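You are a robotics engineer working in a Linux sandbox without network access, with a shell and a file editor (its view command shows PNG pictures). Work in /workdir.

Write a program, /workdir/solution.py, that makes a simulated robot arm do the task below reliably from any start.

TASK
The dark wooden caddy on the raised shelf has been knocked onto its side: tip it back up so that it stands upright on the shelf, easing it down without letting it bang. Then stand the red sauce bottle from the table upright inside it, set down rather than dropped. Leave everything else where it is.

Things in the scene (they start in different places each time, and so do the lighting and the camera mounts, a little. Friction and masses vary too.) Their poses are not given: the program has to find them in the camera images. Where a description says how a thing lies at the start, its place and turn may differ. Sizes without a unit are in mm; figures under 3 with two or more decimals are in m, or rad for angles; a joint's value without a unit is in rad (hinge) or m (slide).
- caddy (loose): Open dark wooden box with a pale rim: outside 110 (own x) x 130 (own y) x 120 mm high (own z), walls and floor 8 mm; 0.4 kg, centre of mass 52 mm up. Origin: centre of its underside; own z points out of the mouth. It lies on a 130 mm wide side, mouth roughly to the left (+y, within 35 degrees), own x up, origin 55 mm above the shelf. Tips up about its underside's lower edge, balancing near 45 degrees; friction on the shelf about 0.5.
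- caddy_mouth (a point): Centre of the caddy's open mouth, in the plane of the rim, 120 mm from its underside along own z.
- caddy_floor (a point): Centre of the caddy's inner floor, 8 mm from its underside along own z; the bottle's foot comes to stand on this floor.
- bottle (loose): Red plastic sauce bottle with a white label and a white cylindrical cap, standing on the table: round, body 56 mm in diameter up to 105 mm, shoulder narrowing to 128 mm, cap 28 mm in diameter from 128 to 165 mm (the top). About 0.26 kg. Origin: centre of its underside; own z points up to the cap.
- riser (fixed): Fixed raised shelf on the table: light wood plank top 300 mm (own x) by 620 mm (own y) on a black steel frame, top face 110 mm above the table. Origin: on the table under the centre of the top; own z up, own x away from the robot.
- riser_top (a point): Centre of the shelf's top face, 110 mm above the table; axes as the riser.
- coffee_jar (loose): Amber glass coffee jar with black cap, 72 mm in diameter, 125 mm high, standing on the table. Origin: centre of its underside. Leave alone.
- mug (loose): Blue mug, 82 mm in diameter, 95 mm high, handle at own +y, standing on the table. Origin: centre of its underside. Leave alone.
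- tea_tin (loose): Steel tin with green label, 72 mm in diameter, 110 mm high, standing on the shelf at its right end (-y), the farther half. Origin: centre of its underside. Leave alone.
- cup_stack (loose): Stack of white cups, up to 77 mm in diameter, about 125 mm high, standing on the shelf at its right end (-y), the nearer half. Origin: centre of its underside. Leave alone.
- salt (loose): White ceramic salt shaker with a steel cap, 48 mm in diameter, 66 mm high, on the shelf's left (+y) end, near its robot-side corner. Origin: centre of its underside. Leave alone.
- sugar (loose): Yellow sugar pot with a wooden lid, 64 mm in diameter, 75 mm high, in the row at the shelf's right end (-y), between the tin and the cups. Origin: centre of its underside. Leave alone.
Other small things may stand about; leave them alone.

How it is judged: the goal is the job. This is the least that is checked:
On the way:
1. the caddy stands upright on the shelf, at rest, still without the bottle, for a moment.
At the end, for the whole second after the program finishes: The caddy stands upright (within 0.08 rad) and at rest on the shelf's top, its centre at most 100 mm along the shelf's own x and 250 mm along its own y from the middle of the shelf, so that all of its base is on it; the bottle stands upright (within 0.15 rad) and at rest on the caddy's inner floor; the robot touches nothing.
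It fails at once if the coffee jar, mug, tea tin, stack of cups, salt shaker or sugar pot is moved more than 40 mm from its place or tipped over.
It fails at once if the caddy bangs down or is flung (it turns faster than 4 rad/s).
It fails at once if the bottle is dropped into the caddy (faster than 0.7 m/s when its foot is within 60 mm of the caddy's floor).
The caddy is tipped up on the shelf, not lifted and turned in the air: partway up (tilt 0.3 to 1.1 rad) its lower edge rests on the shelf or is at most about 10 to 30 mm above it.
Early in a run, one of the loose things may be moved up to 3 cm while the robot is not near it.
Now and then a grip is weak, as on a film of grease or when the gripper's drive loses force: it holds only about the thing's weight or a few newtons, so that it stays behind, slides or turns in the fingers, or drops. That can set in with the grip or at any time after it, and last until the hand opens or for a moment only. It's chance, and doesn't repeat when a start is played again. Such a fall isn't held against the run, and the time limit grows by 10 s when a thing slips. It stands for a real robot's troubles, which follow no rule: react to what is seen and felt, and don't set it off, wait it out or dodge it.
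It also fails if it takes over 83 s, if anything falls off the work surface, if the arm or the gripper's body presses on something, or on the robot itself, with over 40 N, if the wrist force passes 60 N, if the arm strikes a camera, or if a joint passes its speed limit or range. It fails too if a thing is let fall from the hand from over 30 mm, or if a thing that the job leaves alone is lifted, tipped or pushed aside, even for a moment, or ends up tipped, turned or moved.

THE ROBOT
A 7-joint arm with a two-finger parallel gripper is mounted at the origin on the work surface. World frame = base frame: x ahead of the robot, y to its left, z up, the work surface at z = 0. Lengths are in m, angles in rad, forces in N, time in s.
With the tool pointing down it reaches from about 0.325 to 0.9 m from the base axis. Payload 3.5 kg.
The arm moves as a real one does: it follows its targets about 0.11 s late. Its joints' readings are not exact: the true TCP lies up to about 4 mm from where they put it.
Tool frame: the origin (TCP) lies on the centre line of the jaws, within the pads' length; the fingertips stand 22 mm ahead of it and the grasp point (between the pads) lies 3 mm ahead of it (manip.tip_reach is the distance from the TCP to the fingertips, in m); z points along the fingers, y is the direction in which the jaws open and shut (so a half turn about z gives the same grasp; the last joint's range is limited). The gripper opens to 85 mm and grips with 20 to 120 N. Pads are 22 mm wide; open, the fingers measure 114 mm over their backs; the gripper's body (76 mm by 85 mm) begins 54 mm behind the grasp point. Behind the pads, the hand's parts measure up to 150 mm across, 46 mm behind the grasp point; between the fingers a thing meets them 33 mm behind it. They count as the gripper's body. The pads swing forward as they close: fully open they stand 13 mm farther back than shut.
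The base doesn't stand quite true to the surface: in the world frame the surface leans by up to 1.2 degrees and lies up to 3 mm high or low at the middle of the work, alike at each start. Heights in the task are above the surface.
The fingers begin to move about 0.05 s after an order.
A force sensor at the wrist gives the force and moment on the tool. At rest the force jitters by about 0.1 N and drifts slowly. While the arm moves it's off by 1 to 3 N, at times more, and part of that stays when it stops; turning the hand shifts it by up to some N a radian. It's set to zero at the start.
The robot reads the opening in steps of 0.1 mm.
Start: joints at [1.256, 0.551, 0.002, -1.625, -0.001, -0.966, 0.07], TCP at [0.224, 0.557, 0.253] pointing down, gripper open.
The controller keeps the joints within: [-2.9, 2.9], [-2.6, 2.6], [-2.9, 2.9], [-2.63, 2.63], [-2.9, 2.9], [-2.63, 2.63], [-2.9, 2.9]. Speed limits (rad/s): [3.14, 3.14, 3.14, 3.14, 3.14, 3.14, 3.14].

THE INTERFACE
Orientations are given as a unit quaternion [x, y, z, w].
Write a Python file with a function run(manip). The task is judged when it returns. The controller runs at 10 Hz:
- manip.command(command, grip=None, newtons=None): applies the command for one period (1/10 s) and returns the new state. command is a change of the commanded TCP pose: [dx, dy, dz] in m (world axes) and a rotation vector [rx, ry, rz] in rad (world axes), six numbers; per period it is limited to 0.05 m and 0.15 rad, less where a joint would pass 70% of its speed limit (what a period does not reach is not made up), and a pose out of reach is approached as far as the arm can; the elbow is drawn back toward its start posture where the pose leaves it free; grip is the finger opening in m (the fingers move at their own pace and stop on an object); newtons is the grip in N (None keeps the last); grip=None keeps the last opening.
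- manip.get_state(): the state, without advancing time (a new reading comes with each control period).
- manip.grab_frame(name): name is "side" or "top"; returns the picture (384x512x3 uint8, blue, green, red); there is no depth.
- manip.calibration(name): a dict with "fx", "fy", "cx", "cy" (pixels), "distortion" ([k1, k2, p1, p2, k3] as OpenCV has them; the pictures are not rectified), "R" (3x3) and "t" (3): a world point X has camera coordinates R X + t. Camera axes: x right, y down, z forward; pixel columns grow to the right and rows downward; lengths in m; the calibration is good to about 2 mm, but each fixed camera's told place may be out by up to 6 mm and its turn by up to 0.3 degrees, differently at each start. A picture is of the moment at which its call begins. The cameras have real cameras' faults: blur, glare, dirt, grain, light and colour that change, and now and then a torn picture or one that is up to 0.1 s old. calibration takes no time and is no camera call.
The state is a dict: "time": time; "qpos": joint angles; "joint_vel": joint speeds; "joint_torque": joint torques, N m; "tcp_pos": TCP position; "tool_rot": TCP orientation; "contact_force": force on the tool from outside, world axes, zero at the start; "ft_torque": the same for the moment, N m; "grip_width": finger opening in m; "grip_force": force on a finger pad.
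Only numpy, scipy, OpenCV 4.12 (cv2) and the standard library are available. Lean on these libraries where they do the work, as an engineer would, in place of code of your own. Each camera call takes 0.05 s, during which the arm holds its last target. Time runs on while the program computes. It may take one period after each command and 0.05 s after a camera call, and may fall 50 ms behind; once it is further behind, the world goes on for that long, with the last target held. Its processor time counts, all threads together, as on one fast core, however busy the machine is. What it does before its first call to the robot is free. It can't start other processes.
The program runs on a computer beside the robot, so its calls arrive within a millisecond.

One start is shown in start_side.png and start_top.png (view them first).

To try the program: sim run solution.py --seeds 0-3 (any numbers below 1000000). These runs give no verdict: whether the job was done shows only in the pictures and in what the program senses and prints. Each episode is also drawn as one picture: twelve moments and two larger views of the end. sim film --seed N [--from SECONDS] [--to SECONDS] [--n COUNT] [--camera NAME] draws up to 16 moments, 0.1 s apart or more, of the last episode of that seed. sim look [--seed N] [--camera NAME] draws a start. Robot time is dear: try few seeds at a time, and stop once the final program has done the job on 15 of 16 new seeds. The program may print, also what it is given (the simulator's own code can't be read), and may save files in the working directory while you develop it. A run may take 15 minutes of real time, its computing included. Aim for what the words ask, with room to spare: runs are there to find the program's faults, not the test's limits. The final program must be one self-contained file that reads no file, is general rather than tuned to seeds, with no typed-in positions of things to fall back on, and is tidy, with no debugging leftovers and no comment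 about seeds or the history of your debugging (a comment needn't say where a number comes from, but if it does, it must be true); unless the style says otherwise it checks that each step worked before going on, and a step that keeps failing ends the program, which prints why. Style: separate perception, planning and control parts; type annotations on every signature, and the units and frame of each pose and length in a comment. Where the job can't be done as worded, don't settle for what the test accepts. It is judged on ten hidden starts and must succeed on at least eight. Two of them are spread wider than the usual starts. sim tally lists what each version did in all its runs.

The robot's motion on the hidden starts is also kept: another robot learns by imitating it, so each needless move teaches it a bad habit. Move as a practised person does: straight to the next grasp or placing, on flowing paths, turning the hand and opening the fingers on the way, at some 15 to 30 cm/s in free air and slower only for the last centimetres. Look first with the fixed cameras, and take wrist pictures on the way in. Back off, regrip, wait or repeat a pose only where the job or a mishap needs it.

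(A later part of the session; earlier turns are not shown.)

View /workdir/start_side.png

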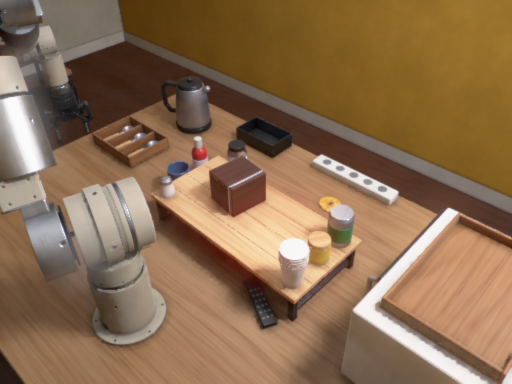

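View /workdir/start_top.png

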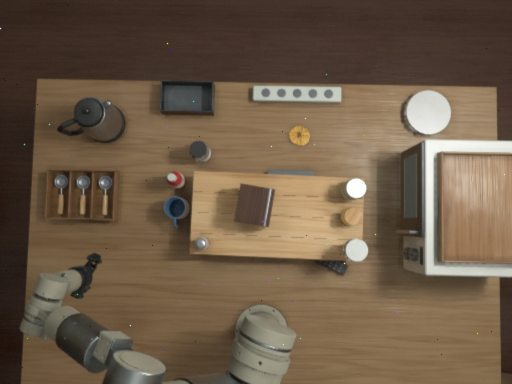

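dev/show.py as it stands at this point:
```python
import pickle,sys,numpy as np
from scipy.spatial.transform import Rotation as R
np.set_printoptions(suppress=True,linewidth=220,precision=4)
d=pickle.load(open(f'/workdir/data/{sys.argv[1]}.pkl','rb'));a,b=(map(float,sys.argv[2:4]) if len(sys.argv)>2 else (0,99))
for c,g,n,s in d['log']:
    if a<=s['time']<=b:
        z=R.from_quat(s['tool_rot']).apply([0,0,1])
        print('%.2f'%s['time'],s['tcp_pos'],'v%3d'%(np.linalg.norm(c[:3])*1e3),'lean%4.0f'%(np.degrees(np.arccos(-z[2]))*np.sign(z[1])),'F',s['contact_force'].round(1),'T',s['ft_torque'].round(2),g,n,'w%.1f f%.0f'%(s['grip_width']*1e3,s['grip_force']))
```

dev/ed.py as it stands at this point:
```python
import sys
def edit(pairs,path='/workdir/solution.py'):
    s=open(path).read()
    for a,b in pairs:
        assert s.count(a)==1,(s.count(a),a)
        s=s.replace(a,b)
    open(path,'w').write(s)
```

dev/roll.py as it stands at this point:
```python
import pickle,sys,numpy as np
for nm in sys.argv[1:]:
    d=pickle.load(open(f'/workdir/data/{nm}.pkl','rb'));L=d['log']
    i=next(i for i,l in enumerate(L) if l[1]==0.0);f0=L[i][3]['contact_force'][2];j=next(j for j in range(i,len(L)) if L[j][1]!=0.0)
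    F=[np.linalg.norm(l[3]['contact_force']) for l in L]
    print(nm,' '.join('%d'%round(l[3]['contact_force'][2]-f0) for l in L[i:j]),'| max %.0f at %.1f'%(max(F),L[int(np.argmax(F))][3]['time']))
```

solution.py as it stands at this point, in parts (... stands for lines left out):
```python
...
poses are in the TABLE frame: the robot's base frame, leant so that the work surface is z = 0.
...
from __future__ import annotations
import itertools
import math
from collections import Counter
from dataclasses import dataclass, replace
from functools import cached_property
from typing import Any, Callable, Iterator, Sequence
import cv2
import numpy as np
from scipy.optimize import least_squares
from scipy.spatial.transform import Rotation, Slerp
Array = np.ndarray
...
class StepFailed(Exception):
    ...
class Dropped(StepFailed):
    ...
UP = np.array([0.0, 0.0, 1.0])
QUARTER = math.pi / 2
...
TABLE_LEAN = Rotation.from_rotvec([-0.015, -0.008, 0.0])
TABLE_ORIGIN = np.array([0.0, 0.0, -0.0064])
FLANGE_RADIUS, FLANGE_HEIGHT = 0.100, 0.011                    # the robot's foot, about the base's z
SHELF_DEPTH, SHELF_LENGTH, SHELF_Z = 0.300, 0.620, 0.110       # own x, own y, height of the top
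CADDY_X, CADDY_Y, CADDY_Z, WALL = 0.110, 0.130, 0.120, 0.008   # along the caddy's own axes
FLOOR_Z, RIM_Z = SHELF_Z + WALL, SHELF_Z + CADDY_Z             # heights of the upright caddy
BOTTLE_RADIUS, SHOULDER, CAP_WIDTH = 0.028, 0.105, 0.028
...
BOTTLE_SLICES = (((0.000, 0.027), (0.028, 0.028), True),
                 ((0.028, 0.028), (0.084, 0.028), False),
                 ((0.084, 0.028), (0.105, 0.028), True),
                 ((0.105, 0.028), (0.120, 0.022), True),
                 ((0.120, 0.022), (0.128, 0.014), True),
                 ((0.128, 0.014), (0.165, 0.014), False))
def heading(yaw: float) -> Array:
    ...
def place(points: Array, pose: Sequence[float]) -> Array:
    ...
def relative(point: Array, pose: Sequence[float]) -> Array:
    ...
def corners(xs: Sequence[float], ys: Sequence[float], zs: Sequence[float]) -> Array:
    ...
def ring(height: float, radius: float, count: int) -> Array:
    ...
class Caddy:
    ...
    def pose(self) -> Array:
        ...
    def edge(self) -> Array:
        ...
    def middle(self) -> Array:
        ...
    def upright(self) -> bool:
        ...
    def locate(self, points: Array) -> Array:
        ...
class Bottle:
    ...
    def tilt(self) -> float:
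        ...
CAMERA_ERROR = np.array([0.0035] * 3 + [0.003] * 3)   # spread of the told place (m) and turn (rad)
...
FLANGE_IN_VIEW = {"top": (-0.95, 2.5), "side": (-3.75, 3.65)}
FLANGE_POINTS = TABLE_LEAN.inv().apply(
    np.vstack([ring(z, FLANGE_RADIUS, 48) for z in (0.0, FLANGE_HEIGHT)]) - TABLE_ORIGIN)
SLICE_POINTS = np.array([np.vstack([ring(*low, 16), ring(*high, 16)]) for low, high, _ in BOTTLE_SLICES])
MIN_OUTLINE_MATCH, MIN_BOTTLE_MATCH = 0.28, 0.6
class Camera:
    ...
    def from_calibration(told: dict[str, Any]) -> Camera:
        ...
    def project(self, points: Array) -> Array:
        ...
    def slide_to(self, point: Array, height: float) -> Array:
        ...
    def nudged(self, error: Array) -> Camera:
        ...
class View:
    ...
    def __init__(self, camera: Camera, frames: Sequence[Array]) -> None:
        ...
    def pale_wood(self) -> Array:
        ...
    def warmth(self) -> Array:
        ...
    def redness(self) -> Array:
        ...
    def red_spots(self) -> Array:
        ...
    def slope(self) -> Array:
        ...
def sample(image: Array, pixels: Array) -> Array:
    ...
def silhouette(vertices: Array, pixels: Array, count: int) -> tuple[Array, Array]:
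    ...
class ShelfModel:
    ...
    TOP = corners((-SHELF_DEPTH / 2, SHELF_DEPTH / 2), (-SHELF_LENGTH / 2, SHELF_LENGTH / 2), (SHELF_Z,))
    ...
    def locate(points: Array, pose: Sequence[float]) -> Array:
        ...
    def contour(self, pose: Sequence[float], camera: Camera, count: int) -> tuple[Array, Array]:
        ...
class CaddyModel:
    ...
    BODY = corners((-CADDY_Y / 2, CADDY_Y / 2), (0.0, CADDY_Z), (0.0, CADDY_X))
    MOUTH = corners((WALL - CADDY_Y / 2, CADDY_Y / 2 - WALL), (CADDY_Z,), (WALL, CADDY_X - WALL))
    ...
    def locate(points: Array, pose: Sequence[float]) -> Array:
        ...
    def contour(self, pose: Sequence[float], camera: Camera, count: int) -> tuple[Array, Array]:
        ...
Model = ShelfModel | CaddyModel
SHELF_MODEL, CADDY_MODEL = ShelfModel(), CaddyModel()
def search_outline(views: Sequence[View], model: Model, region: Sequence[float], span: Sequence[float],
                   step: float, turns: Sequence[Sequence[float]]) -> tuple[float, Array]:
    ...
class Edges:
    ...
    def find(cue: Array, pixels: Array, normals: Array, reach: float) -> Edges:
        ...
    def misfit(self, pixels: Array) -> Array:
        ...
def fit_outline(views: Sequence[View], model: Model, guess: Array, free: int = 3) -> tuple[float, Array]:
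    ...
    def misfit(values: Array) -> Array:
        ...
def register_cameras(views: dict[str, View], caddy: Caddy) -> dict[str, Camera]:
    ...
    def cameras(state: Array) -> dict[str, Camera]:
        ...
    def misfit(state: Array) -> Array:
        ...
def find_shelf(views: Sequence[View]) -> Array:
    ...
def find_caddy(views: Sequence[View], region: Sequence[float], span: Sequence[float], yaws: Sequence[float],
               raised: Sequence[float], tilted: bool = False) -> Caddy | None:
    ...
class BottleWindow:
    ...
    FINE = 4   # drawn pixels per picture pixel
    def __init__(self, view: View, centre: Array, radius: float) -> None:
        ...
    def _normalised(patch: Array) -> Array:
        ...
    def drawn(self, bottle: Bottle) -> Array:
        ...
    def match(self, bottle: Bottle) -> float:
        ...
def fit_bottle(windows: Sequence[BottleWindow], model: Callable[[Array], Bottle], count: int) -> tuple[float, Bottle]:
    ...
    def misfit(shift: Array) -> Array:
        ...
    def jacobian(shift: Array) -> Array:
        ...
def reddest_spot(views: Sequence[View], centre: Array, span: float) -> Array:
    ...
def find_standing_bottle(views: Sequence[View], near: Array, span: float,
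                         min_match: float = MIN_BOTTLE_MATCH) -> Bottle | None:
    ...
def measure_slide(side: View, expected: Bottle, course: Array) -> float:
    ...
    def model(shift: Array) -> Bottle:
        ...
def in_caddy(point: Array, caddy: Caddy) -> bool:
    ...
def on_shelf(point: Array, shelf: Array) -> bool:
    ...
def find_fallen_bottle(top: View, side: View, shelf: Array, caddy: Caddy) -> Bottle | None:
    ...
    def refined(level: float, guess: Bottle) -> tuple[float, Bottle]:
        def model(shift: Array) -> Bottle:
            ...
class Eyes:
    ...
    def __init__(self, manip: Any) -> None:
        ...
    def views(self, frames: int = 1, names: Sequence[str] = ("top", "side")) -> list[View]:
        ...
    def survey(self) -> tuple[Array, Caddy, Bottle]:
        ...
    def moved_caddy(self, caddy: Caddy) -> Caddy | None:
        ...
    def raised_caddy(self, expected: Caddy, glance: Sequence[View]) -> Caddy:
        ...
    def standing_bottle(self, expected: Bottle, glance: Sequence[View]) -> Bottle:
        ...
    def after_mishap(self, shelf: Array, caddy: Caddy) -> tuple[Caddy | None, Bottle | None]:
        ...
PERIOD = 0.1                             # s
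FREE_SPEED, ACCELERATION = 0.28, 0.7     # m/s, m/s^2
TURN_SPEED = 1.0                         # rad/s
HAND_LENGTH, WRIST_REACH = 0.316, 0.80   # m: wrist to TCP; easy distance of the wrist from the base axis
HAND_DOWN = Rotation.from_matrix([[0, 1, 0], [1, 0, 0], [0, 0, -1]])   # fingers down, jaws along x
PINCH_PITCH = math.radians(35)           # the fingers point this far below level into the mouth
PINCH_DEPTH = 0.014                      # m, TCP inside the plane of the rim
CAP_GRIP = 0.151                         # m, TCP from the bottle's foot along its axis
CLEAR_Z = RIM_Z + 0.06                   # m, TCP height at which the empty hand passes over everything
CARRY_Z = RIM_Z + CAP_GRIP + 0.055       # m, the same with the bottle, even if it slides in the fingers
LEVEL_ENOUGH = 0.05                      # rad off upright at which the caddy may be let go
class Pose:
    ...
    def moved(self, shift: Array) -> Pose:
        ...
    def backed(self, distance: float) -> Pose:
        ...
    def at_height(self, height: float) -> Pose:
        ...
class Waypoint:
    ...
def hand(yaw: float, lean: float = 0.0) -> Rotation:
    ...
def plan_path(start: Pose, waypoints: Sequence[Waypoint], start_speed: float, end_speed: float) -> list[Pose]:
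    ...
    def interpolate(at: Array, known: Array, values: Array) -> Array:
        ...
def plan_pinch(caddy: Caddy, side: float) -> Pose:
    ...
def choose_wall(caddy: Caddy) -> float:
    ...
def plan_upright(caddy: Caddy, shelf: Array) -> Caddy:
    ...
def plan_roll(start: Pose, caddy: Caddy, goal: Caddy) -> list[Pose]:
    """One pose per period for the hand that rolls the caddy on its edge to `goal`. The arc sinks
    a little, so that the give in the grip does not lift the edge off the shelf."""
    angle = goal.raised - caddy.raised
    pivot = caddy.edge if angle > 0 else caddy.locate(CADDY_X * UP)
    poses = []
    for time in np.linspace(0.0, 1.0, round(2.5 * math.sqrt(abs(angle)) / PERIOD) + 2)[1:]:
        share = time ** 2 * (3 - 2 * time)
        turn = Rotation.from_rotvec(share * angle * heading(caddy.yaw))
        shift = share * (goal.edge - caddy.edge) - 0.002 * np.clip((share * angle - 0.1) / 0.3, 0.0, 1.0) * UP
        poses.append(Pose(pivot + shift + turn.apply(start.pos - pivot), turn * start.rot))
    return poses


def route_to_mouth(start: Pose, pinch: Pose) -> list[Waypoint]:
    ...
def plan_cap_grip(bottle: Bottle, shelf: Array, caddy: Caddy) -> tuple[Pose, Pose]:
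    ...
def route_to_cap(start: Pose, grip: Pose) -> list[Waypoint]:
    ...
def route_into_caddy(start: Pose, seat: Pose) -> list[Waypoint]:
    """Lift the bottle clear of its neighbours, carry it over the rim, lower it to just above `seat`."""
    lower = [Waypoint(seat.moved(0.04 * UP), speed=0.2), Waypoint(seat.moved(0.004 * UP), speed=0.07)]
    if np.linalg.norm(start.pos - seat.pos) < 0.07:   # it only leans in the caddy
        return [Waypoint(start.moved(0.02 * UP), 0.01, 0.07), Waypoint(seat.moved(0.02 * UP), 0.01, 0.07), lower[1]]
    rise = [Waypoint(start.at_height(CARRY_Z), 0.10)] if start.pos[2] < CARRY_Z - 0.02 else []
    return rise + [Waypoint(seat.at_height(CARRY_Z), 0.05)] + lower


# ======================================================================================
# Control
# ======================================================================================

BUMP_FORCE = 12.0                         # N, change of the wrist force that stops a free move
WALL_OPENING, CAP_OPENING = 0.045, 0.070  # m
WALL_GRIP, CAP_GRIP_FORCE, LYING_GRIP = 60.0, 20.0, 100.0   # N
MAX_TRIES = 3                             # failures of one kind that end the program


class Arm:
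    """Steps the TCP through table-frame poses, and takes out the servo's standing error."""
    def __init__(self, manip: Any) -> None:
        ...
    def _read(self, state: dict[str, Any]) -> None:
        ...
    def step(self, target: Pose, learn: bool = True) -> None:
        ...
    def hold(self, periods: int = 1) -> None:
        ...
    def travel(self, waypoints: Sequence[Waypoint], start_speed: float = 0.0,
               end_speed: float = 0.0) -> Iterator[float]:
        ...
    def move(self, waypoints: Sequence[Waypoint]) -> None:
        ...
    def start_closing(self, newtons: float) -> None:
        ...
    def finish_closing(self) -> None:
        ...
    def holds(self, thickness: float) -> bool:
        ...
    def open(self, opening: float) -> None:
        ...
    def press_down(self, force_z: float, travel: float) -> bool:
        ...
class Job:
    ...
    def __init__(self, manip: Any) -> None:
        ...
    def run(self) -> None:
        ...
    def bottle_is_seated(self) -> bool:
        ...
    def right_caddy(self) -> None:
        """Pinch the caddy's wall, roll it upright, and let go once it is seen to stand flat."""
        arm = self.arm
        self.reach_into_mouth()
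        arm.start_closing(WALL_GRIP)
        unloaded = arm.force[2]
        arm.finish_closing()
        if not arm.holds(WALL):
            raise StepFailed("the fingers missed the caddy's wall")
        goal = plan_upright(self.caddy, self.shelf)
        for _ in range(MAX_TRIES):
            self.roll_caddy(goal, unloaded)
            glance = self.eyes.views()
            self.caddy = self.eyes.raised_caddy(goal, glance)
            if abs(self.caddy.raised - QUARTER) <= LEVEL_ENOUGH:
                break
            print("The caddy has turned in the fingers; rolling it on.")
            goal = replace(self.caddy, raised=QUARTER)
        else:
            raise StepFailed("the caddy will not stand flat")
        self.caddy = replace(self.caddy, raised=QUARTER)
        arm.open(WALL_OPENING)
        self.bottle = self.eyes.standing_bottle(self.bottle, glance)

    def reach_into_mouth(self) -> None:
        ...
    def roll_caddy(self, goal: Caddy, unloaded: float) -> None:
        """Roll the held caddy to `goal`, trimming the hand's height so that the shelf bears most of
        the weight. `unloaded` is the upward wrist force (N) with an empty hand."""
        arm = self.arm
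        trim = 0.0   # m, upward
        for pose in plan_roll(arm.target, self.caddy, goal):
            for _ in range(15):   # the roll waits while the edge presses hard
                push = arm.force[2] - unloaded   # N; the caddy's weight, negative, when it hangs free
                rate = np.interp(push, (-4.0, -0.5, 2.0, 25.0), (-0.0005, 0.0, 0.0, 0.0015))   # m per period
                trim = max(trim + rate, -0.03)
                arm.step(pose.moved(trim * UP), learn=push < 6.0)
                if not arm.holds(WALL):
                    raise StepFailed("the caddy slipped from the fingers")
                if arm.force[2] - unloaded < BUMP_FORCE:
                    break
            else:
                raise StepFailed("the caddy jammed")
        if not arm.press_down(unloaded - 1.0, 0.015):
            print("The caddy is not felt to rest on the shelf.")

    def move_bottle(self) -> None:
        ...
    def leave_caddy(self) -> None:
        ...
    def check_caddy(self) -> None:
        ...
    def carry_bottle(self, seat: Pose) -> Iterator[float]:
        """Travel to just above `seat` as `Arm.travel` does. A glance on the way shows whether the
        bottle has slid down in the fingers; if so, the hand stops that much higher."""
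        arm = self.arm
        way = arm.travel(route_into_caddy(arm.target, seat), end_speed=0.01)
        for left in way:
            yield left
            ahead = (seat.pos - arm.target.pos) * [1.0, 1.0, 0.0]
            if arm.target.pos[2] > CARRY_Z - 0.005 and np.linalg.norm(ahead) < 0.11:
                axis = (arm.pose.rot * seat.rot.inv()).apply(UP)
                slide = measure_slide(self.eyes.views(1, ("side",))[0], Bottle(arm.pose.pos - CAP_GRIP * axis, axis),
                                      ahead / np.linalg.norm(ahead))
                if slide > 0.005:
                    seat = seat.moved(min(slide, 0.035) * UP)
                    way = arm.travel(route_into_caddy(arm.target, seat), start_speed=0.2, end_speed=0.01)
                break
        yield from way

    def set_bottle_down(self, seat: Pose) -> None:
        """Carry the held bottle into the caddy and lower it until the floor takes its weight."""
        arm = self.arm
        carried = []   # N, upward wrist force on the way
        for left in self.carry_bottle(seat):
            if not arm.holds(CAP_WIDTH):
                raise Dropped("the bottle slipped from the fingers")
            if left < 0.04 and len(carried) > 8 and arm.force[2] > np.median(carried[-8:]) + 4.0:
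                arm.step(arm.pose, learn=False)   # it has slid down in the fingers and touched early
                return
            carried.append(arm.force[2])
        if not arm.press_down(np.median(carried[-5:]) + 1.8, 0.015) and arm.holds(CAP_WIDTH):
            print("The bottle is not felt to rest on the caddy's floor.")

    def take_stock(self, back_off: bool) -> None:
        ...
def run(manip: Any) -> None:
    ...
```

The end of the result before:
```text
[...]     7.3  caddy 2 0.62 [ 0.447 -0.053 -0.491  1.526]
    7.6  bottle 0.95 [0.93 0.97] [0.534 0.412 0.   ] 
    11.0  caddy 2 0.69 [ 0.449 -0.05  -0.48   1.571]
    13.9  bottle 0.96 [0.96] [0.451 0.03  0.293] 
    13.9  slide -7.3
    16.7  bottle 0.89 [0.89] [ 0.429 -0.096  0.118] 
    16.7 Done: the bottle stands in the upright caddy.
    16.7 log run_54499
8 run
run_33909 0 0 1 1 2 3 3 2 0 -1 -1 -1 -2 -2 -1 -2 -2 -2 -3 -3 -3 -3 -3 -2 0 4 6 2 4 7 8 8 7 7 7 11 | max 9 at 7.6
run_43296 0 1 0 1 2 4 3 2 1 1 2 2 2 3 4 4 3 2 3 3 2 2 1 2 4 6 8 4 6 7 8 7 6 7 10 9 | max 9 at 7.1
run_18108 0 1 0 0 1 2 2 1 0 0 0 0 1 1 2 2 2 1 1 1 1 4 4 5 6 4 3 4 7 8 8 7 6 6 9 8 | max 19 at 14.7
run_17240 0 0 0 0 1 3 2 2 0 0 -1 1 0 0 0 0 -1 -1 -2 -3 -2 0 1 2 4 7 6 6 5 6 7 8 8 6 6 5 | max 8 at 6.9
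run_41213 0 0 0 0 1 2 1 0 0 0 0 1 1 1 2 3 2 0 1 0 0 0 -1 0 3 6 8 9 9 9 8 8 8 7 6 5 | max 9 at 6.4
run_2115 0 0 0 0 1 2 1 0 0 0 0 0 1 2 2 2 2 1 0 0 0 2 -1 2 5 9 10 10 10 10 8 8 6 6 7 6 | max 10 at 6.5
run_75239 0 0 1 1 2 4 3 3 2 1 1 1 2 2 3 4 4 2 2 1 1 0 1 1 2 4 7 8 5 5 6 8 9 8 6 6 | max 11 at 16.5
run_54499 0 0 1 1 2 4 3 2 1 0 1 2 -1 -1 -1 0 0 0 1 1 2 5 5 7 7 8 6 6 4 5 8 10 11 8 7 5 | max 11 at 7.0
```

```bash
cd /workdir; python3 dev/show.py run_18108 14.1 15; cat > dev/seat.py <<'E'
import pickle,sys,numpy as np
sys.path.insert(0,'/workdir')
from solution import *
for nm in sys.argv[1:]:
    L=pickle.load(open(f'/workdir/data/{nm}.pkl','rb'))['log']
    j=max(j for j,l in enumerate(L) if l[1]==0.0)
    print(nm,' '.join('%.1f/%.0f'%((TABLE_LEAN.inv().apply(l[3]['tcp_pos']-TABLE_ORIGIN)[2]-FLOOR_Z-CAP_GRIP)*1e3,l[3]['contact_force'][2]) for l in L[j-9:j+3]))
E
python3 dev/seat.py $(grep -o 'run_[0-9]*' dev/out.txt)
```

```text
14.10 [ 0.5505 -0.0364  0.3114] v  8 lean  -1 F [-0.4  0.2 -4. ] T [ 0.01  0.03 -0.  ] 0.0 20.0 w27.3 f21
14.20 [ 0.5512 -0.0365  0.302 ] v  6 lean  -1 F [-0.6 -0.  -3. ] T [0.03 0.   0.02] 0.0 20.0 w27.3 f21
14.30 [ 0.5517 -0.0365  0.2945] v  6 lean  -1 F [-0.5 -0.1 -3.5] T [ 0.03  0.02 -0.01] 0.0 20.0 w27.3 f21
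14.40 [ 0.5516 -0.0365  0.2872] v  6 lean  -1 F [ 0.3  0.4 -3.3] T [0.01 0.03 0.01] 0.0 20.0 w27.3 f21
14.50 [ 0.5513 -0.0365  0.2802] v  6 lean  -1 F [-0.4 -0.4 -3.7] T [-0.    0.03  0.01] 0.0 20.0 w27.3 f21
14.60 [ 0.5512 -0.036   0.2736] v  3 lean  -1 F [-0.3  0.6 -4. ] T [0.04 0.04 0.  ] 0.0 20.0 w27.3 f21
14.70 [ 0.552  -0.0362  0.2723] v  0 lean  -1 F [-3.5  2.  18.9] T [ 0.37  0.91 -0.04] 0.0 20.0 w27.3 f23
14.80 [ 0.5522 -0.0362  0.2705] v  0 lean  -1 F [-1.6  0.6  0.4] T [0.03 0.13 0.01] 0.07 20.0 w33.2 f0
14.90 [ 0.5513 -0.036   0.269 ] v  0 lean  -1 F [-0.3  0.2  0.5] T [0.01 0.03 0.03] 0.07 20.0 w48.1 f0
15.00 [ 0.5513 -0.036   0.2687] v  3 lean  -1 F [-0.1  0.  -0.7] T [0.03 0.01 0.01] 0.07 20.0 w62.7 f0
run_33909 77.0/-3 58.1/-3 43.7/-3 34.4/-2 26.4/-2 18.9/-2 11.9/-2 5.5/-2 1.6/-3 1.0/1 0.4/0 -0.0/0
run_43296 58.9/-3 44.1/-4 34.5/-2 26.4/-3 18.6/-3 11.4/-2 5.1/-3 1.2/-3 0.5/-2 0.4/6 -0.6/0 -1.3/0
run_18108 97.5/-3 77.8/-4 58.8/-5 43.8/-4 34.4/-3 26.9/-4 19.6/-3 12.6/-4 6.0/-4 4.7/19 2.9/0 1.4/0
run_17240 44.7/-5 35.3/-4 28.1/-4 20.7/-3 13.4/-4 6.6/-4 2.3/-4 1.3/-4 0.8/-3 0.2/1 -0.5/0 -1.5/-0
run_41213 60.8/-3 44.9/-4 35.1/-3 28.4/-2 21.7/-2 14.5/-2 7.6/-2 3.1/-3 2.0/-2 1.8/3 0.9/0 -0.0/-0
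run_2115 28.5/-3 21.8/-3 14.7/-3 7.7/-3 3.2/-4 2.1/-3 1.2/-3 0.3/-3 -0.6/-3 -1.4/1 -1.7/0 -2.5/0
run_75239 101.2/-3 81.2/-3 61.6/-3 45.6/-4 35.4/-4 27.1/-3 19.2/-3 11.9/-3 5.3/-4 1.4/10 1.0/0 0.5/0
run_54499 59.9/-2 44.7/-4 35.0/-2 26.8/-2 19.0/-2 11.8/-2 5.3/-3 1.4/-2 0.6/-2 0.3/7 -0.6/-0 -1.3/0
```

```bash
cd /workdir/dev; cat > e2.py <<'E'
from ed import edit
edit([
('''    lower = [Waypoint(seat.moved(0.04 * UP), speed=0.2), Waypoint(seat.moved(0.004 * UP), speed=0.07)]
''','''    lower = [Waypoint(seat.moved(0.04 * UP), speed=0.2), Waypoint(seat.moved(0.014 * UP), speed=0.07),
             Waypoint(seat.moved(0.005 * UP), speed=0.025)]
'''),
('''Waypoint(seat.moved(0.02 * UP), 0.01, 0.07), lower[1]]''','''Waypoint(seat.moved(0.02 * UP), 0.01, 0.07), lower[-1]]'''),
('''                if slide > 0.005:
                    seat = seat.moved(min(slide, 0.035) * UP)
''','''                if slide > 0.002:
                    seat = seat.moved(min(slide + 0.005, 0.035) * UP)
'''),
('''+ 1.8, 0.015)''','''+ 1.8, 0.02)'''),
('''    """One pose per period for the hand that rolls the caddy on its edge to `goal`. The arc sinks
    a little, so that the give in the grip does not lift the edge off the shelf."""
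    angle = goal.raised - caddy.raised
''','''    """One pose per period for the hand that rolls the caddy on its edge to `goal`. The arc sinks a
    little and runs a little long, so that for all the give in the grip the edge stays on the shelf
    and the underside ends flat."""
    angle = (goal.raised - caddy.raised) * 1.012
'''),
])
E
python3 e2.py; cat > faultA.py <<'E'

# caddy believed 28 mm off, and a slack grip for part of the roll
import random
_sv=Eyes.survey
def _survey(s):
    sh,c,b=_sv(s); a=random.SystemRandom().uniform(0,6.28); print('offset dir %.1f'%a)
    return sh,replace(c,x=c.x+.028*math.cos(a),y=c.y+.028*math.sin(a)),b
Eyes.survey=_survey
_cmd=_Rec.command
def _c(s,c,grip=None,newtons=None):
    if not hasattr(s,'k'):
        s.k=0;s.done=False; r=random.SystemRandom(); s.start=r.choice([10,14,18,22,26]); s.len=r.choice([3,5,99]); print('slack',s.start,s.len)
    if grip==0.0 and not s.done:
        s.k+=1
        if s.start<=s.k<s.start+s.len: grip=0.0086
    elif s.k: s.done=True
    return _cmd(s,c,grip,newtons)
_Rec.command=_c
E
cd ..; cat solution.py dev/wrap.py dev/faultA.py > dev/try.py; sim run dev/try.py --seeds 13-16 > dev/out.txt; grep -v -e printed dev/out.txt; python3 dev/roll.py $(grep -o 'run_[0-9]*' dev/out.txt)
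```

```text
seed 13: ran (20.67 s, 0.12 s of it while the program computed)
  peaks (forces smoothed over 0.04 s; joint_speed as a share of its limit): {'wrist_N': 20.48, 'joint_speed': 0.42}
    0.0  caddy 2 0.51 [ 0.605 -0.061 -0.555  0.   ]
    0.0  bottle 0.97 [0.96 0.97] [0.623 0.337 0.   ] 
    0.0  caddy 2 0.63 [ 0.596 -0.07  -0.564  0.   ]
    0.0 offset dir 3.9
    0.0 slack 10 5
    2.8  caddy 1 0.46 [ 0.596 -0.069 -0.579  0.   ]
    2.8  caddy 2 0.50 [ 0.597 -0.072 -0.552  0.   ]
    8.3  caddy 2 0.49 [ 0.595 -0.082 -0.554  1.427]
    8.3  caddy 2 0.49 [ 0.595 -0.082 -0.552  1.43 ]
    8.3 The caddy has turned in the fingers; rolling it on.
    10.1  caddy 2 0.46 [ 0.594 -0.078 -0.547  1.587]
    10.4  bottle 0.94 [0.91 0.97] [0.617 0.31  0.   ] 
    13.4  caddy 2 0.71 [ 0.593 -0.078 -0.531  1.571]
    16.0  bottle 0.94 [0.94] [ 0.58  -0.001  0.292] 
    16.0  slide -6.3
    19.3  bottle 0.86 [0.86] [ 0.573 -0.122  0.118] 
    19.3 Done: the bottle stands in the upright caddy.
    19.3 log run_51052
seed 14: ran (19.0 s, 0.05 s of it while the program computed)
  peaks (forces smoothed over 0.04 s; joint_speed as a share of its limit): {'wrist_N': 28.32, 'joint_speed': 0.37}
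    0.0  caddy 2 0.68 [ 0.49  -0.052  0.153  0.   ]
    0.0  bottle 0.96 [0.95 0.97] [0.537 0.337 0.   ] 
    0.0  caddy 2 0.69 [ 0.491 -0.051  0.143  0.   ]
    0.0 offset dir 4.5
    0.0 slack 26 5
    2.5  caddy 1 0.61 [ 0.491 -0.051  0.137  0.   ]
    2.5  caddy 2 0.62 [ 0.491 -0.051  0.142  0.   ]
    8.4  caddy 2 0.61 [ 0.494 -0.06   0.152  1.603]
    8.7  bottle 0.96 [0.94 0.97] [0.558 0.331 0.   ] 
    11.7  caddy 2 0.72 [ 0.495 -0.062  0.149  1.571]
    14.4  bottle 0.96 [0.96] [0.517 0.001 0.292] 
    14.4  slide -6.8
    17.6  bottle 0.96 [0.96] [ 0.507 -0.115  0.118] 
    17.6 Done: the bottle stands in the upright caddy.
    17.6 log run_37256
seed 15: ran (20.43 s, 0.08 s of it while the program computed)
  peaks (forces smoothed over 0.04 s; joint_speed as a share of its limit): {'wrist_N': 9.83, 'joint_speed': 0.37}
    0.0  caddy 2 0.57 [ 0.539 -0.013 -0.307  0.   ]
    0.0  bottle 0.96 [0.95 0.97] [0.524 0.439 0.   ] 
    0.0  caddy 2 0.60 [ 0.54  -0.016 -0.311  0.   ]
    0.0 offset dir 5.5
    0.0 slack 14 3
    2.9  caddy 1 0.68 [ 0.54  -0.016 -0.313  0.   ]
    2.9  caddy 2 0.58 [ 0.54  -0.016 -0.312  0.   ]
    7.8  caddy 2 0.55 [ 0.538 -0.026 -0.324  1.435]
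    7.8  caddy 2 0.55 [ 0.538 -0.026 -0.321  1.438]
    7.8 The caddy has turned in the fingers; rolling it on.
    9.2  caddy 2 0.59 [ 0.538 -0.022 -0.313  1.579]
    9.5  bottle 0.95 [0.95 0.07] [0.543 0.455 0.   ] 
    13.0  caddy 2 0.68 [ 0.539 -0.023 -0.327  1.571]
    16.0  bottle 0.88 [0.88] [0.526 0.028 0.291] 
    16.0  slide -6.1
    19.1  bottle 0.78 [0.78] [ 0.541 -0.076  0.118] 
    19.1 Done: the bottle stands in the upright caddy.
    19.1 log run_13358
seed 16: ran (20.02 s, 0.07 s of it while the program computed)
  peaks (forces smoothed over 0.04 s; joint_speed as a share of its limit): {'wrist_N': 16.16, 'joint_speed': 0.34}
    0.0  caddy 2 0.67 [ 0.6   -0.141  0.159  0.   ]
    0.0  bottle 0.94 [0.93 0.96] [0.435 0.369 0.   ] 
    0.0  caddy 2 0.71 [ 0.607 -0.135  0.177  0.   ]
    0.0 offset dir 5.1
    0.0 slack 18 5
    3.1  caddy 1 0.68 [ 0.606 -0.135  0.173  0.   ]
    3.1  caddy 2 0.67 [ 0.606 -0.135  0.173  0.   ]
    8.2  caddy 2 0.59 [ 0.608 -0.136  0.181  1.599]
    8.5  bottle 0.91 [0.91 0.25] [0.428 0.352 0.   ] 
    12.1  caddy 2 0.66 [ 0.608 -0.137  0.181  1.571]
    15.2  bottle 0.87 [0.87] [ 0.574 -0.069  0.291] 
    15.2  slide -6.5
    18.7  bottle 0.93 [0.93] [ 0.623 -0.193  0.118] 
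    18.7 Done: the bottle stands in the upright caddy.
    18.7 log run_97571
seed 13 drawn, picture: /workdir/pics/film_42_13.png
seed 14 drawn, picture: /workdir/pics/film_42_14.png
seed 15 drawn, picture: /workdir/pics/film_42_15.png
seed 16 drawn, picture: /workdir/pics/film_42_16.png
4 run
run_51052 0 0 0 -1 1 4 3 2 1 | max 21 at 9.8
run_37256 0 0 1 0 1 2 2 2 1 1 2 2 3 5 5 7 7 6 5 4 2 5 7 8 6 | max 39 at 7.0
run_13358 0 0 1 1 2 3 2 1 1 0 0 -1 -1 | max 11 at 7.5
run_97571 0 0 0 0 1 2 0 0 0 -1 -1 1 1 2 2 3 4 | max 17 at 8.0
```

```bash
cd /workdir; python3 dev/show.py run_37256 6 9;python3 dev/show.py run_51052 7.5 10.6; sim film --seed 13 --from 2.5 --to 10.5 --n 16
```

```text
6.00 [ 0.5449 -0.011   0.2256] v  8 lean  -8 F [0.3 1.7 4.7] T [0.31 0.02 0.01] 0.0 60.0 w7.2 f60
6.10 [ 0.5463 -0.0192  0.2277] v  8 lean  -4 F [0.8 3.  6.3] T [ 0.44  0.09 -0.04] 0.0 60.0 w7.2 f60
6.20 [ 0.5477 -0.0275  0.2292] v  8 lean  -1 F [1.3 3.3 8. ] T [ 0.58  0.13 -0.02] 0.0 60.0 w7.2 f60
6.30 [ 0.549  -0.0357  0.2301] v  8 lean   4 F [0.4 2.2 6. ] T [ 0.65  0.03 -0.04] 0.0 60.0 w7.2 f60
6.40 [ 0.5496 -0.0443  0.2302] v  7 lean   8 F [ 0.5 -0.3 -0. ] T [-0.17 -0.07 -0.01] 0.0086 60.0 w8.6 f0
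6.50 [ 0.55   -0.053   0.2295] v  7 lean  11 F [ 0.2 -1.  -1.1] T [-0.44  0.01  0.07] 0.0086 60.0 w8.6 f3
6.60 [ 0.5511 -0.0597  0.2284] v  6 lean  15 F [-0.6 -0.1  0.3] T [-0.23  0.   -0.01] 0.0086 60.0 w8.6 f0
6.70 [ 0.5523 -0.0663  0.2269] v  6 lean  18 F [-0.5  1.2  0.5] T [-0.18  0.11  0.01] 0.0086 60.0 w8.6 f0
6.80 [ 0.5534 -0.0723  0.2252] v  5 lean  22 F [-0.5  0.3 -0.8] T [-0.22  0.11  0.03] 0.0086 60.0 w8.6 f0
6.90 [ 0.5544 -0.077   0.2246] v  5 lean  25 F [-2.5  3.5 17.9] T [0.86 0.53 0.06] 0.0 60.0 w7.0 f61
7.00 [ 0.5562 -0.081   0.224 ] v  0 lean  27 F [-0.5  0.2 38.7] T [ 2.39  0.53 -0.02] 0.0 60.0 w7.0 f66
7.10 [ 0.5565 -0.0827  0.2241] v  1 lean  27 F [-2.6  2.6 14.7] T [0.49 0.51 0.01] 0.0 60.0 w7.0 f62
7.20 [ 0.5565 -0.083   0.2243] v  0 lean  27 F [-1.1  1.1  6.5] T [-0.19  0.23 -0.06] 0.0 60.0 w7.0 f61
7.30 [ 0.5562 -0.0827  0.2251] v  4 lean  28 F [-1.   0.3 -1.6] T [-0.75  0.05  0.08] 0.0 60.0 w7.0 f60
7.40 [ 0.5576 -0.0844  0.226 ] v  4 lean  30 F [-1.6  5.4 20.9] T [ 1.45  0.63 -0.02] 0.0 60.0 w7.0 f63
7.50 [ 0.559  -0.0876  0.2237] v  1 lean  32 F [-1.3  5.  22.1] T [ 1.75  0.48 -0.08] 0.0 60.0 w7.0 f65
7.60 [ 0.559  -0.0894  0.2238] v  1 lean  32 F [-2.1  3.9 17.8] T [ 1.08  0.39 -0.01] 0.0 60.0 w7.0 f65
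7.70 [ 0.559  -0.0896  0.2239] v  1 lean  32 F [-0.5  3.3 11.2] T [ 0.62  0.11 -0.12] 0.0 60.0 w7.0 f64
7.80 [ 0.5587 -0.0903  0.2243] v  3 lean  32 F [-0.3  1.5  1.7] T [-0.44 -0.03 -0.09] 0.0 60.0 w7.0 f63
7.90 [ 0.5592 -0.0922  0.2252] v  2 lean  33 F [-0.4  4.4 18.1] T [ 1.15  0.22 -0.04] 0.0 60.0 w7.0 f65
8.00 [ 0.5597 -0.0934  0.2249] v  1 lean  35 F [-0.   7.5 23.4] T [ 1.92  0.44 -0.15] 0.0 60.0 w7.0 f66
8.10 [ 0.5594 -0.095   0.2242] v  1 lean  35 F [-0.6  3.7 13.1] T [ 0.8   0.21 -0.05] 0.0 60.0 w7.0 f66
8.20 [ 0.5593 -0.0951  0.2243] v  0 lean  35 F [-0.2  2.8  7.9] T [ 0.18  0.04 -0.1 ] 0.0 60.0 w7.0 f65
8.30 [ 0.5592 -0.0956  0.2246] v  1 lean  35 F [0.  1.6 1.9] T [-0.38 -0.08 -0.12] 0.0 60.0 w7.0 f65
8.40 [ 0.5592 -0.0973  0.225 ] v  0 lean  35 F [-0.   2.3  6.9] T [ 0.23 -0.03 -0.14] 0.0 60.0 w7.0 f65
8.60 [ 0.5591 -0.0982  0.2244] v  0 lean  35 F [-1.3 -0.1  0.3] T [-0.45  0.01  0.05] 0.045 60.0 w13.0 f0
8.70 [ 0.5592 -0.0982  0.2244] v  0 lean  35 F [-0.1  0.1  0.4] T [-0.45 -0.04 -0.02] 0.045 60.0 w27.9 f0
8.80 [ 0.559  -0.0979  0.2244] v  3 lean  35 F [ 0.2  0.3 -0.4] T [-0.48 -0.04 -0.02] 0.045 60.0 w42.7 f0
8.90 [ 0.5582 -0.0973  0.2279] v 10 lean  35 F [-0.2 -0.2 -0.8] T [-0.5  -0.06  0.01] 0.045 60.0 w45.0 f0
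9.00 [ 0.5583 -0.0967  0.2389] v 17 lean  35 F [ 0.2 -0.2 -1.2] T [-0.48 -0.06 -0.  ] 0.045 60.0 w45.0 f0
7.57 [ 0.5261 -0.0659  0.2266] v  5 lean  22 F [-1.1  1.4 10.5] T [ 1.16 -0.3   0.15] 0.0 60.0 w7.2 f61
7.67 [ 0.5232 -0.071   0.2251] v  5 lean  25 F [0.3 1.9 7.5] T [ 1.07 -0.39  0.11] 0.0 60.0 w7.2 f61
7.77 [ 0.5206 -0.0755  0.2235] v  4 lean  27 F [1.6 1.8 6. ] T [ 1.02 -0.47  0.07] 0.0 60.0 w7.2 f61
7.87 [ 0.5182 -0.0794  0.2219] v  3 lean  30 F [1.1 2.6 5.3] T [ 1.   -0.52  0.01] 0.0 60.0 w7.2 f61
7.97 [ 0.5164 -0.0828  0.2204] v  3 lean  32 F [1.3 1.4 5.4] T [ 1.03 -0.58 -0.01] 0.0 60.0 w7.2 f61
8.07 [ 0.5149 -0.0853  0.2191] v  2 lean  33 F [1.2 1.5 5.2] T [ 1.03 -0.61 -0.03] 0.0 60.0 w7.2 f61
8.17 [ 0.5137 -0.0873  0.2181] v  1 lean  34 F [1.8 1.7 4.8] T [ 0.99 -0.58 -0.03] 0.0 60.0 w7.2 f60
8.27 [ 0.513  -0.0885  0.2174] v  0 lean  35 F [0.8 0.4 7.6] T [ 0.99 -0.64 -0.06] 0.0 60.0 w7.2 f61
8.77 [ 0.5127 -0.0887  0.2171] v  0 lean  36 F [-0.6 -3.6 11.5] T [ 0.46 -0.58 -0.26] 0.0 60.0 w7.2 f62
8.87 [ 0.5126 -0.0888  0.217 ] v  0 lean  36 F [ 0.6 -2.7  8.3] T [ 0.32 -0.67 -0.35] 0.0 60.0 w7.2 f61
8.97 [ 0.5123 -0.0886  0.2171] v  1 lean  36 F [ 1.  -1.3  2.1] T [-0.16 -0.21 -0.31] 0.0 60.0 w7.2 f60
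9.07 [ 0.5111 -0.0885  0.2165] v  1 lean  36 F [-0.1 -1.8  3.7] T [-0.08  0.03 -0.17] 0.0 60.0 w7.2 f61
9.17 [ 0.5102 -0.0904  0.2154] v  2 lean  37 F [-1.8 -2.5 10.5] T [ 0.6  -0.4  -0.02] 0.0 60.0 w7.2 f62
9.27 [ 0.5093 -0.0921  0.2143] v  2 lean  39 F [-0.3 -1.2  6.1] T [ 0.47 -0.4  -0.08] 0.0 60.0 w7.2 f61
9.37 [ 0.5082 -0.0938  0.2133] v  2 lean  40 F [0.9 0.5 0.9] T [ 0.07 -0.22 -0.17] 0.0 60.0 w7.2 f60
9.47 [ 0.5067 -0.0957  0.2121] v  2 lean  41 F [1.1 0.4 0.8] T [-0.   -0.13 -0.12] 0.0 60.0 w7.2 f60
9.57 [ 0.5058 -0.0973  0.211 ] v  1 lean  42 F [1.7 0.7 4.3] T [ 0.21 -0.36 -0.12] 0.0 60.0 w7.2 f60
9.67 [ 0.5052 -0.0982  0.2114] v  1 lean  43 F [-1.9 -0.5 17.4] T [ 0.32 -0.31  0.09] 0.0 60.0 w7.2 f62
9.77 [ 0.5047 -0.099   0.2117] v  1 lean  44 F [-2.4 -1.2 20.8] T [ 0.44 -0.45  0.12] 0.0 60.0 w7.2 f62
9.87 [ 0.5046 -0.0991  0.2118] v  1 lean  44 F [-0.3 -1.6 11.6] T [-0.19 -0.09 -0.08] 0.0 60.0 w7.2 f61
9.97 [ 0.5043 -0.0995  0.212 ] v  0 lean  44 F [ 1.9 -0.5  2.4] T [-0.49 -0.03 -0.18] 0.0 60.0 w7.2 f60
10.07 [ 0.5036 -0.0993  0.2121] v  0 lean  44 F [ 0.4 -0.1 -1.6] T [-0.79  0.38 -0.06] 0.0 60.0 w7.2 f60
10.27 [ 0.5036 -0.0986  0.213 ] v  0 lean  44 F [0.2 1.9 1.4] T [-0.26  0.23  0.07] 0.045 60.0 w13.3 f0
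10.37 [ 0.5041 -0.099   0.2132] v  0 lean  44 F [-0.1 -0.2 -0.2] T [-0.45  0.3  -0.01] 0.045 60.0 w28.1 f0
10.47 [ 0.504  -0.0989  0.2137] v  3 lean  44 F [-0.3 -0.  -0.5] T [-0.48  0.3  -0.01] 0.045 60.0 w43.0 f0
10.57 [ 0.5041 -0.0985  0.2174] v 10 lean  44 F [-0.3  0.2 -0.8] T [-0.51  0.32 -0.  ] 0.045 60.0 w45.0 f0
picture: /workdir/pics/part_2_13.png
```

View /workdir/pics/part_2_13.png

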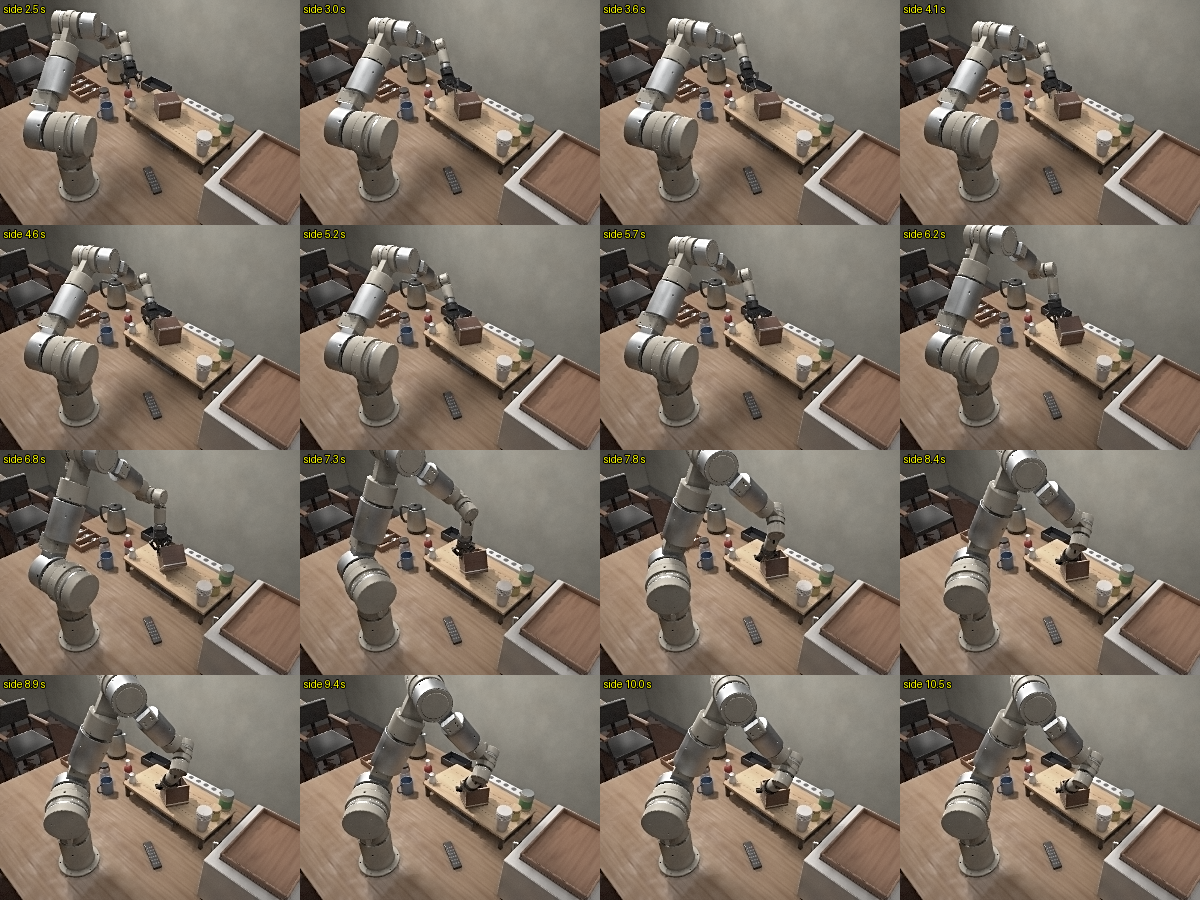

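```bash
cd /workdir/dev; cat > e3.py <<'E'
from ed import edit
s=open('/workdir/solution.py').read()
a=s.index('        trim = 0.0   # m, upward');b=s.index('        if not arm.press_down(unloaded - 1.0')
edit([(s[a:b],'''        poses = plan_roll(arm.target, self.caddy, goal)
        trim = 0.0   # m, upward
        for index, pose in enumerate(poses):
            for waited in range(15):   # the roll waits while the caddy presses hard
                push = arm.force[2] - unloaded   # N; minus the caddy's weight when it hangs free
                rate = np.interp(push, (-4.0, -0.5, 2.0, 25.0), (-0.0005, 0.0, 0.0, 0.0015))   # m per period
                trim = max(trim + rate, -0.03)
                arm.step(pose.moved(trim * UP), learn=push < 6.0)
                if not arm.holds(WALL):
                    raise StepFailed("the caddy slipped from the fingers")
                if arm.force[2] - unloaded < HARD_PUSH:
                    break
            else:
                raise StepFailed("the caddy jammed")
            if waited and index > 0.6 * len(poses):   # it may have come down flat early
                break
'''),
('''WALL_OPENING, CAP_OPENING =''','''HARD_PUSH = 14.0                          # N, of the held caddy on the shelf
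WALL_OPENING, CAP_OPENING ='''),
('''        goal = plan_upright(self.caddy, self.shelf)
        for _ in range(MAX_TRIES):
''','''        for _ in range(MAX_TRIES + 1):
            goal = plan_upright(self.caddy, self.shelf)
'''),
('''            print("The caddy has turned in the fingers; rolling it on.")
            goal = replace(self.caddy, raised=QUARTER)
''','''            print("The caddy does not stand flat yet; rolling it on.")
'''),
])
E
python3 e3.py; cat > faultB.py <<'E'

# bottle let go on the way
import random
_cmd=_Rec.command
def _c(s,c,grip=None,newtons=None):
    if not hasattr(s,'k'):
        s.k=0; s.start=random.SystemRandom().choice(STARTS); print('drop at',s.start)
    if grip==0.0 and newtons==20.0:
        s.k+=1
        if s.start<=s.k<s.start+2: grip=0.033
    return _cmd(s,c,grip,newtons)
_Rec.command=_c
STARTS=[11,14,17,20,23,26,29,32]
E
cd ..; cat solution.py dev/wrap.py dev/faultB.py > dev/try.py; sim run dev/try.py --seeds 17-20 > dev/out.txt; grep -v -e printed -e '0.0  ' dev/out.txt
```

```text
seed 17: ran (21.0 s, 0.6 s of it while the program computed)
  peaks (forces smoothed over 0.04 s; joint_speed as a share of its limit): {'wrist_N': 13.32, 'joint_speed': 0.42}
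    0.0 drop at 32
    2.6  caddy 1 0.73 [ 0.455 -0.059 -0.032  0.   ]
    7.2  caddy 2 0.62 [ 0.457 -0.062 -0.018  1.58 ]
    7.5  bottle 0.95 [0.95 0.95] [0.481 0.317 0.   ] 
    10.6  caddy 2 0.71 [ 0.457 -0.062 -0.017  1.571]
    13.2  bottle 0.90 [0.9] [0.463 0.006 0.289] 
    13.2  slide -3.9
    13.9 Trying again: the bottle slipped from the fingers.
    14.1  caddy 2 0.42 [ 0.458 -0.062 -0.021  1.571]
    14.1  bottle 0.70 [0.7  0.25] [ 0.405 -0.137  0.123] [0.19 0.01 0.98]
    14.1  bottle 0.58 [0.59 0.57] [ 0.518 -0.149  0.258] [-0.99  0.15  0.  ]
    14.1  bottle 0.56 [0.58 0.53] [ 0.511 -0.172  0.258] [-0.92  0.39  0.  ]
    14.1  caddy 2 0.41 [ 0.458 -0.062 -0.025  1.571]
    14.1  bottle 0.65 [0.65 0.38] [ 0.419 -0.125  0.122] [ 0.12 -0.04  0.99]
    14.1  bottle 0.45 [0.45 0.46] [ 0.522 -0.145  0.258] [-0.99  0.16  0.  ]
    14.1  bottle 0.44 [0.45 0.43] [ 0.514 -0.17   0.258] [-0.91  0.41  0.  ]
    14.1  caddy 2 0.41 [ 0.458 -0.062 -0.028  1.571]
    14.1  bottle 0.68 [0.68 0.3 ] [ 0.417 -0.129  0.122] [ 0.11 -0.06  0.99]
    14.1  bottle 0.53 [0.51 0.54] [ 0.522 -0.148  0.258] [-0.99  0.15  0.  ]
    14.1  bottle 0.50 [0.51 0.5 ] [ 0.514 -0.172  0.258] [-0.92  0.39  0.  ]
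    14.1  caddy 2 0.39 [ 0.458 -0.062 -0.025  1.571]
    14.1  bottle 0.62 [0.62 0.34] [0.648 0.332 0.   ] 
    14.1  bottle 0.58 [0.58 0.38] [0.642 0.326 0.   ] 
    14.1  bottle 0.43 [0.43 0.15] [0.711 0.418 0.028] [-0.6 -0.8  0. ]
    14.1  caddy 2 0.41 [ 0.458 -0.062 -0.025  1.571]
    14.1  bottle 0.30 [0.26 0.33] [ 0.982 -0.234  0.028] [-0.09 -1.    0.  ]
    14.1  bottle 0.45 [0.2  0.45] [ 0.952 -0.357  0.028] [0.33 0.95 0.  ]
    14.1  bottle 0.28 [0.26 0.31] [ 0.982 -0.356  0.028] [-0.  1.  0.]
    19.0  caddy 2 0.67 [ 0.457 -0.063 -0.022  1.571]
    19.0  bottle 0.93 [0.93 0.73] [ 0.461 -0.123  0.119] [-0.   -0.02  1.  ]
    19.0  bottle 0.93 [0.93 0.73] [ 0.461 -0.123  0.119] [-0.   -0.02  1.  ]
    19.0  bottle 0.49 [0.46 0.52] [ 0.396 -0.186  0.258] [0.69 0.72 0.  ]
    19.0  caddy 2 0.67 [ 0.457 -0.063 -0.024  1.571]
    19.0  bottle 0.93 [0.93 0.7 ] [ 0.461 -0.123  0.119] [-0.   -0.02  1.  ]
    19.0  bottle 0.93 [0.93 0.7 ] [ 0.461 -0.123  0.119] [-0.   -0.02  1.  ]
    19.0  bottle 0.50 [0.47 0.53] [ 0.395 -0.186  0.258] [0.7  0.72 0.  ]
    19.0 Done: the bottle stands in the upright caddy.
    19.0 log run_48362
seed 18: stopped at 15.47 s: the force at the wrist passed 60 N (15.47 s, 0.34 s of it while the program computed)
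  peaks (forces smoothed over 0.04 s; joint_speed as a share of its limit): {'wrist_N': 65.91, 'joint_speed': 0.33}
    0.0 drop at 17
    2.9  caddy 1 0.75 [ 0.502 -0.13  -0.11   0.   ]
    7.5  caddy 2 0.59 [ 0.503 -0.133 -0.108  1.578]
    7.8  bottle 0.96 [0.96 0.96] [0.654 0.274 0.   ] 
    11.0  caddy 2 0.69 [ 0.503 -0.134 -0.106  1.571]
    12.7 Trying again: the bottle slipped from the fingers.
    12.9  caddy 2 0.69 [ 0.503 -0.134 -0.106  1.571]
    12.9  bottle 0.76 [0.76 0.07] [0.667 0.289 0.028] [-0.26 -0.97  0.  ]
    12.9  bottle 0.75 [0.75 0.23] [0.632 0.195 0.   ] 
    12.9  bottle 0.71 [0.71 0.05] [0.635 0.176 0.028] [0.28 0.96 0.  ]
    12.9  caddy 2 0.69 [ 0.503 -0.134 -0.107  1.571]
    12.9  bottle 0.73 [0.73 0.38] [0.642 0.309 0.028] [-0.11 -0.99  0.  ]
    12.9  bottle 0.65 [0.65 0.44] [0.632 0.194 0.028] [-0.  1.  0.]
    12.9  bottle 0.76 [0.76 0.38] [0.643 0.309 0.028] [-0.11 -0.99  0.  ]
    12.9  caddy 2 0.69 [ 0.503 -0.134 -0.106  1.571]
    12.9  bottle 0.74 [0.74 0.39] [0.642 0.309 0.028] [-0.11 -0.99  0.  ]
    12.9  bottle 0.67 [0.67 0.35] [0.63  0.194 0.028] [0.11 0.99 0.  ]
    12.9  bottle 0.76 [0.76 0.38] [0.643 0.309 0.028] [-0.12 -0.99  0.  ]
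seed 19: ran (29.25 s, 0.2 s of it while the program computed)
  peaks (forces smoothed over 0.04 s; joint_speed as a share of its limit): {'wrist_N': 11.7, 'joint_speed': 0.36}
    0.0 drop at 23
    2.8  caddy 1 0.72 [ 0.536 -0.06  -0.143  0.   ]
    7.3  caddy 2 0.64 [ 0.536 -0.065 -0.133  1.555]
    7.6  bottle 0.94 [ 0.94 -0.26] [0.4   0.462 0.   ] 
    11.3  caddy 2 0.73 [ 0.536 -0.063 -0.133  1.571]
    13.6 Trying again: the bottle slipped from the fingers.
    13.8  caddy 2 0.73 [ 0.536 -0.063 -0.133  1.571]
    13.8  bottle 0.66 [0.66 0.06] [0.449 0.24  0.11 ] 
    13.8  bottle 0.68 [ 0.68 -0.08] [0.451 0.252 0.   ] 
    13.8  bottle 0.52 [0.52 0.2 ] [0.548 0.249 0.138] [-0.99 -0.11  0.  ]
    13.8  caddy 2 0.73 [ 0.536 -0.063 -0.133  1.571]
    13.8  bottle 0.60 [0.6  0.04] [0.343 0.253 0.028] [0.62 0.78 0.  ]
    13.8  bottle 0.59 [0.59 0.05] [0.371 0.238 0.028] [0.33 0.94 0.  ]
    13.8  bottle 0.56 [0.56 0.06] [0.401 0.23  0.028] [0.04 1.   0.  ]
    16.4  caddy 2 0.73 [ 0.536 -0.063 -0.133  1.571]
    16.4  bottle 0.95 [0.97 0.93] [0.513 0.494 0.028] [-0.93  0.36  0.  ]
    16.4  bottle 0.91 [0.91 0.91] [0.403 0.534 0.028] [ 0.95 -0.32  0.  ]
    16.4  bottle 0.95 [0.97 0.93] [0.513 0.494 0.028] [-0.93  0.37  0.  ]
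    16.4  caddy 2 0.73 [ 0.536 -0.063 -0.133  1.571]
    16.4  bottle 0.95 [0.97 0.93] [0.513 0.494 0.028] [-0.93  0.37  0.  ]
    16.4  bottle 0.91 [0.91 0.91] [0.403 0.535 0.028] [ 0.94 -0.33  0.  ]
    16.4  bottle 0.95 [0.97 0.93] [0.513 0.494 0.028] [-0.93  0.37  0.  ]
    20.4  caddy 2 0.73 [ 0.536 -0.063 -0.135  1.571]
    24.4  bottle 0.95 [0.95] [ 0.512 -0.016  0.281] 
    24.4  slide 3.5
    27.9  bottle 0.88 [0.88] [ 0.528 -0.111  0.118] 
    27.9 Done: the bottle stands in the upright caddy.
    27.9 log run_22030
seed 20: ran (19.92 s, 0.33 s of it while the program computed)
  peaks (forces smoothed over 0.04 s; joint_speed as a share of its limit): {'wrist_N': 10.75, 'joint_speed': 0.36}
    0.0 drop at 32
    2.8  caddy 1 0.72 [ 0.569 -0.113  0.309  0.   ]
    7.4  caddy 2 0.59 [ 0.572 -0.114  0.329  1.59 ]
    7.7  bottle 0.89 [0.94 0.84] [0.572 0.295 0.   ] 
    10.8  caddy 2 0.69 [ 0.573 -0.116  0.321  1.571]
    13.5  bottle 0.91 [0.91] [ 0.585 -0.023  0.291] 
    13.5  slide -6.0
    14.0 Trying again: the bottle slipped from the fingers.
    14.2  caddy 2 0.36 [ 0.566 -0.121  0.257  1.571]
    14.2  bottle 0.40 [0.4  0.06] [ 0.489 -0.148  0.258] [ 0.81 -0.58  0.  ]
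    14.2  bottle 0.43 [0.43 0.04] [ 0.496 -0.142  0.258] [ 0.78 -0.63  0.  ]
    14.2  bottle 0.35 [ 0.35 -0.03] [ 0.589 -0.234  0.11 ] 
    17.9  caddy 2 0.65 [ 0.564 -0.122  0.263  1.571]
    17.9  bottle 0.85 [0.9  0.79] [ 0.585 -0.182  0.119] [0.02 0.02 1.  ]
    17.9  bottle 0.85 [0.9 0.8] [ 0.581 -0.177  0.12 ] [ 0.05 -0.03  1.  ]
    17.9  bottle 0.48 [0.47 0.49] [ 0.5   -0.235  0.258] [0.79 0.61 0.  ]
    17.9  caddy 2 0.65 [ 0.565 -0.122  0.261  1.571]
    17.9  bottle 0.85 [0.89 0.8 ] [ 0.589 -0.178  0.119] [-0.02 -0.02  1.  ]
    17.9  bottle 0.85 [0.89 0.81] [ 0.583 -0.174  0.12 ] [ 0.04 -0.05  1.  ]
    17.9  bottle 0.49 [0.44 0.54] [ 0.512 -0.239  0.258] [0.69 0.72 0.  ]
    17.9 Done: the bottle stands in the upright caddy.
    17.9 log run_82851
seed 17 drawn, picture: /workdir/pics/film_46_17.png
seed 18 drawn, picture: /workdir/pics/film_46_18.png
seed 19 drawn, picture: /workdir/pics/film_46_19.png
seed 20 drawn, picture: /workdir/pics/film_46_20.png
4 run
```

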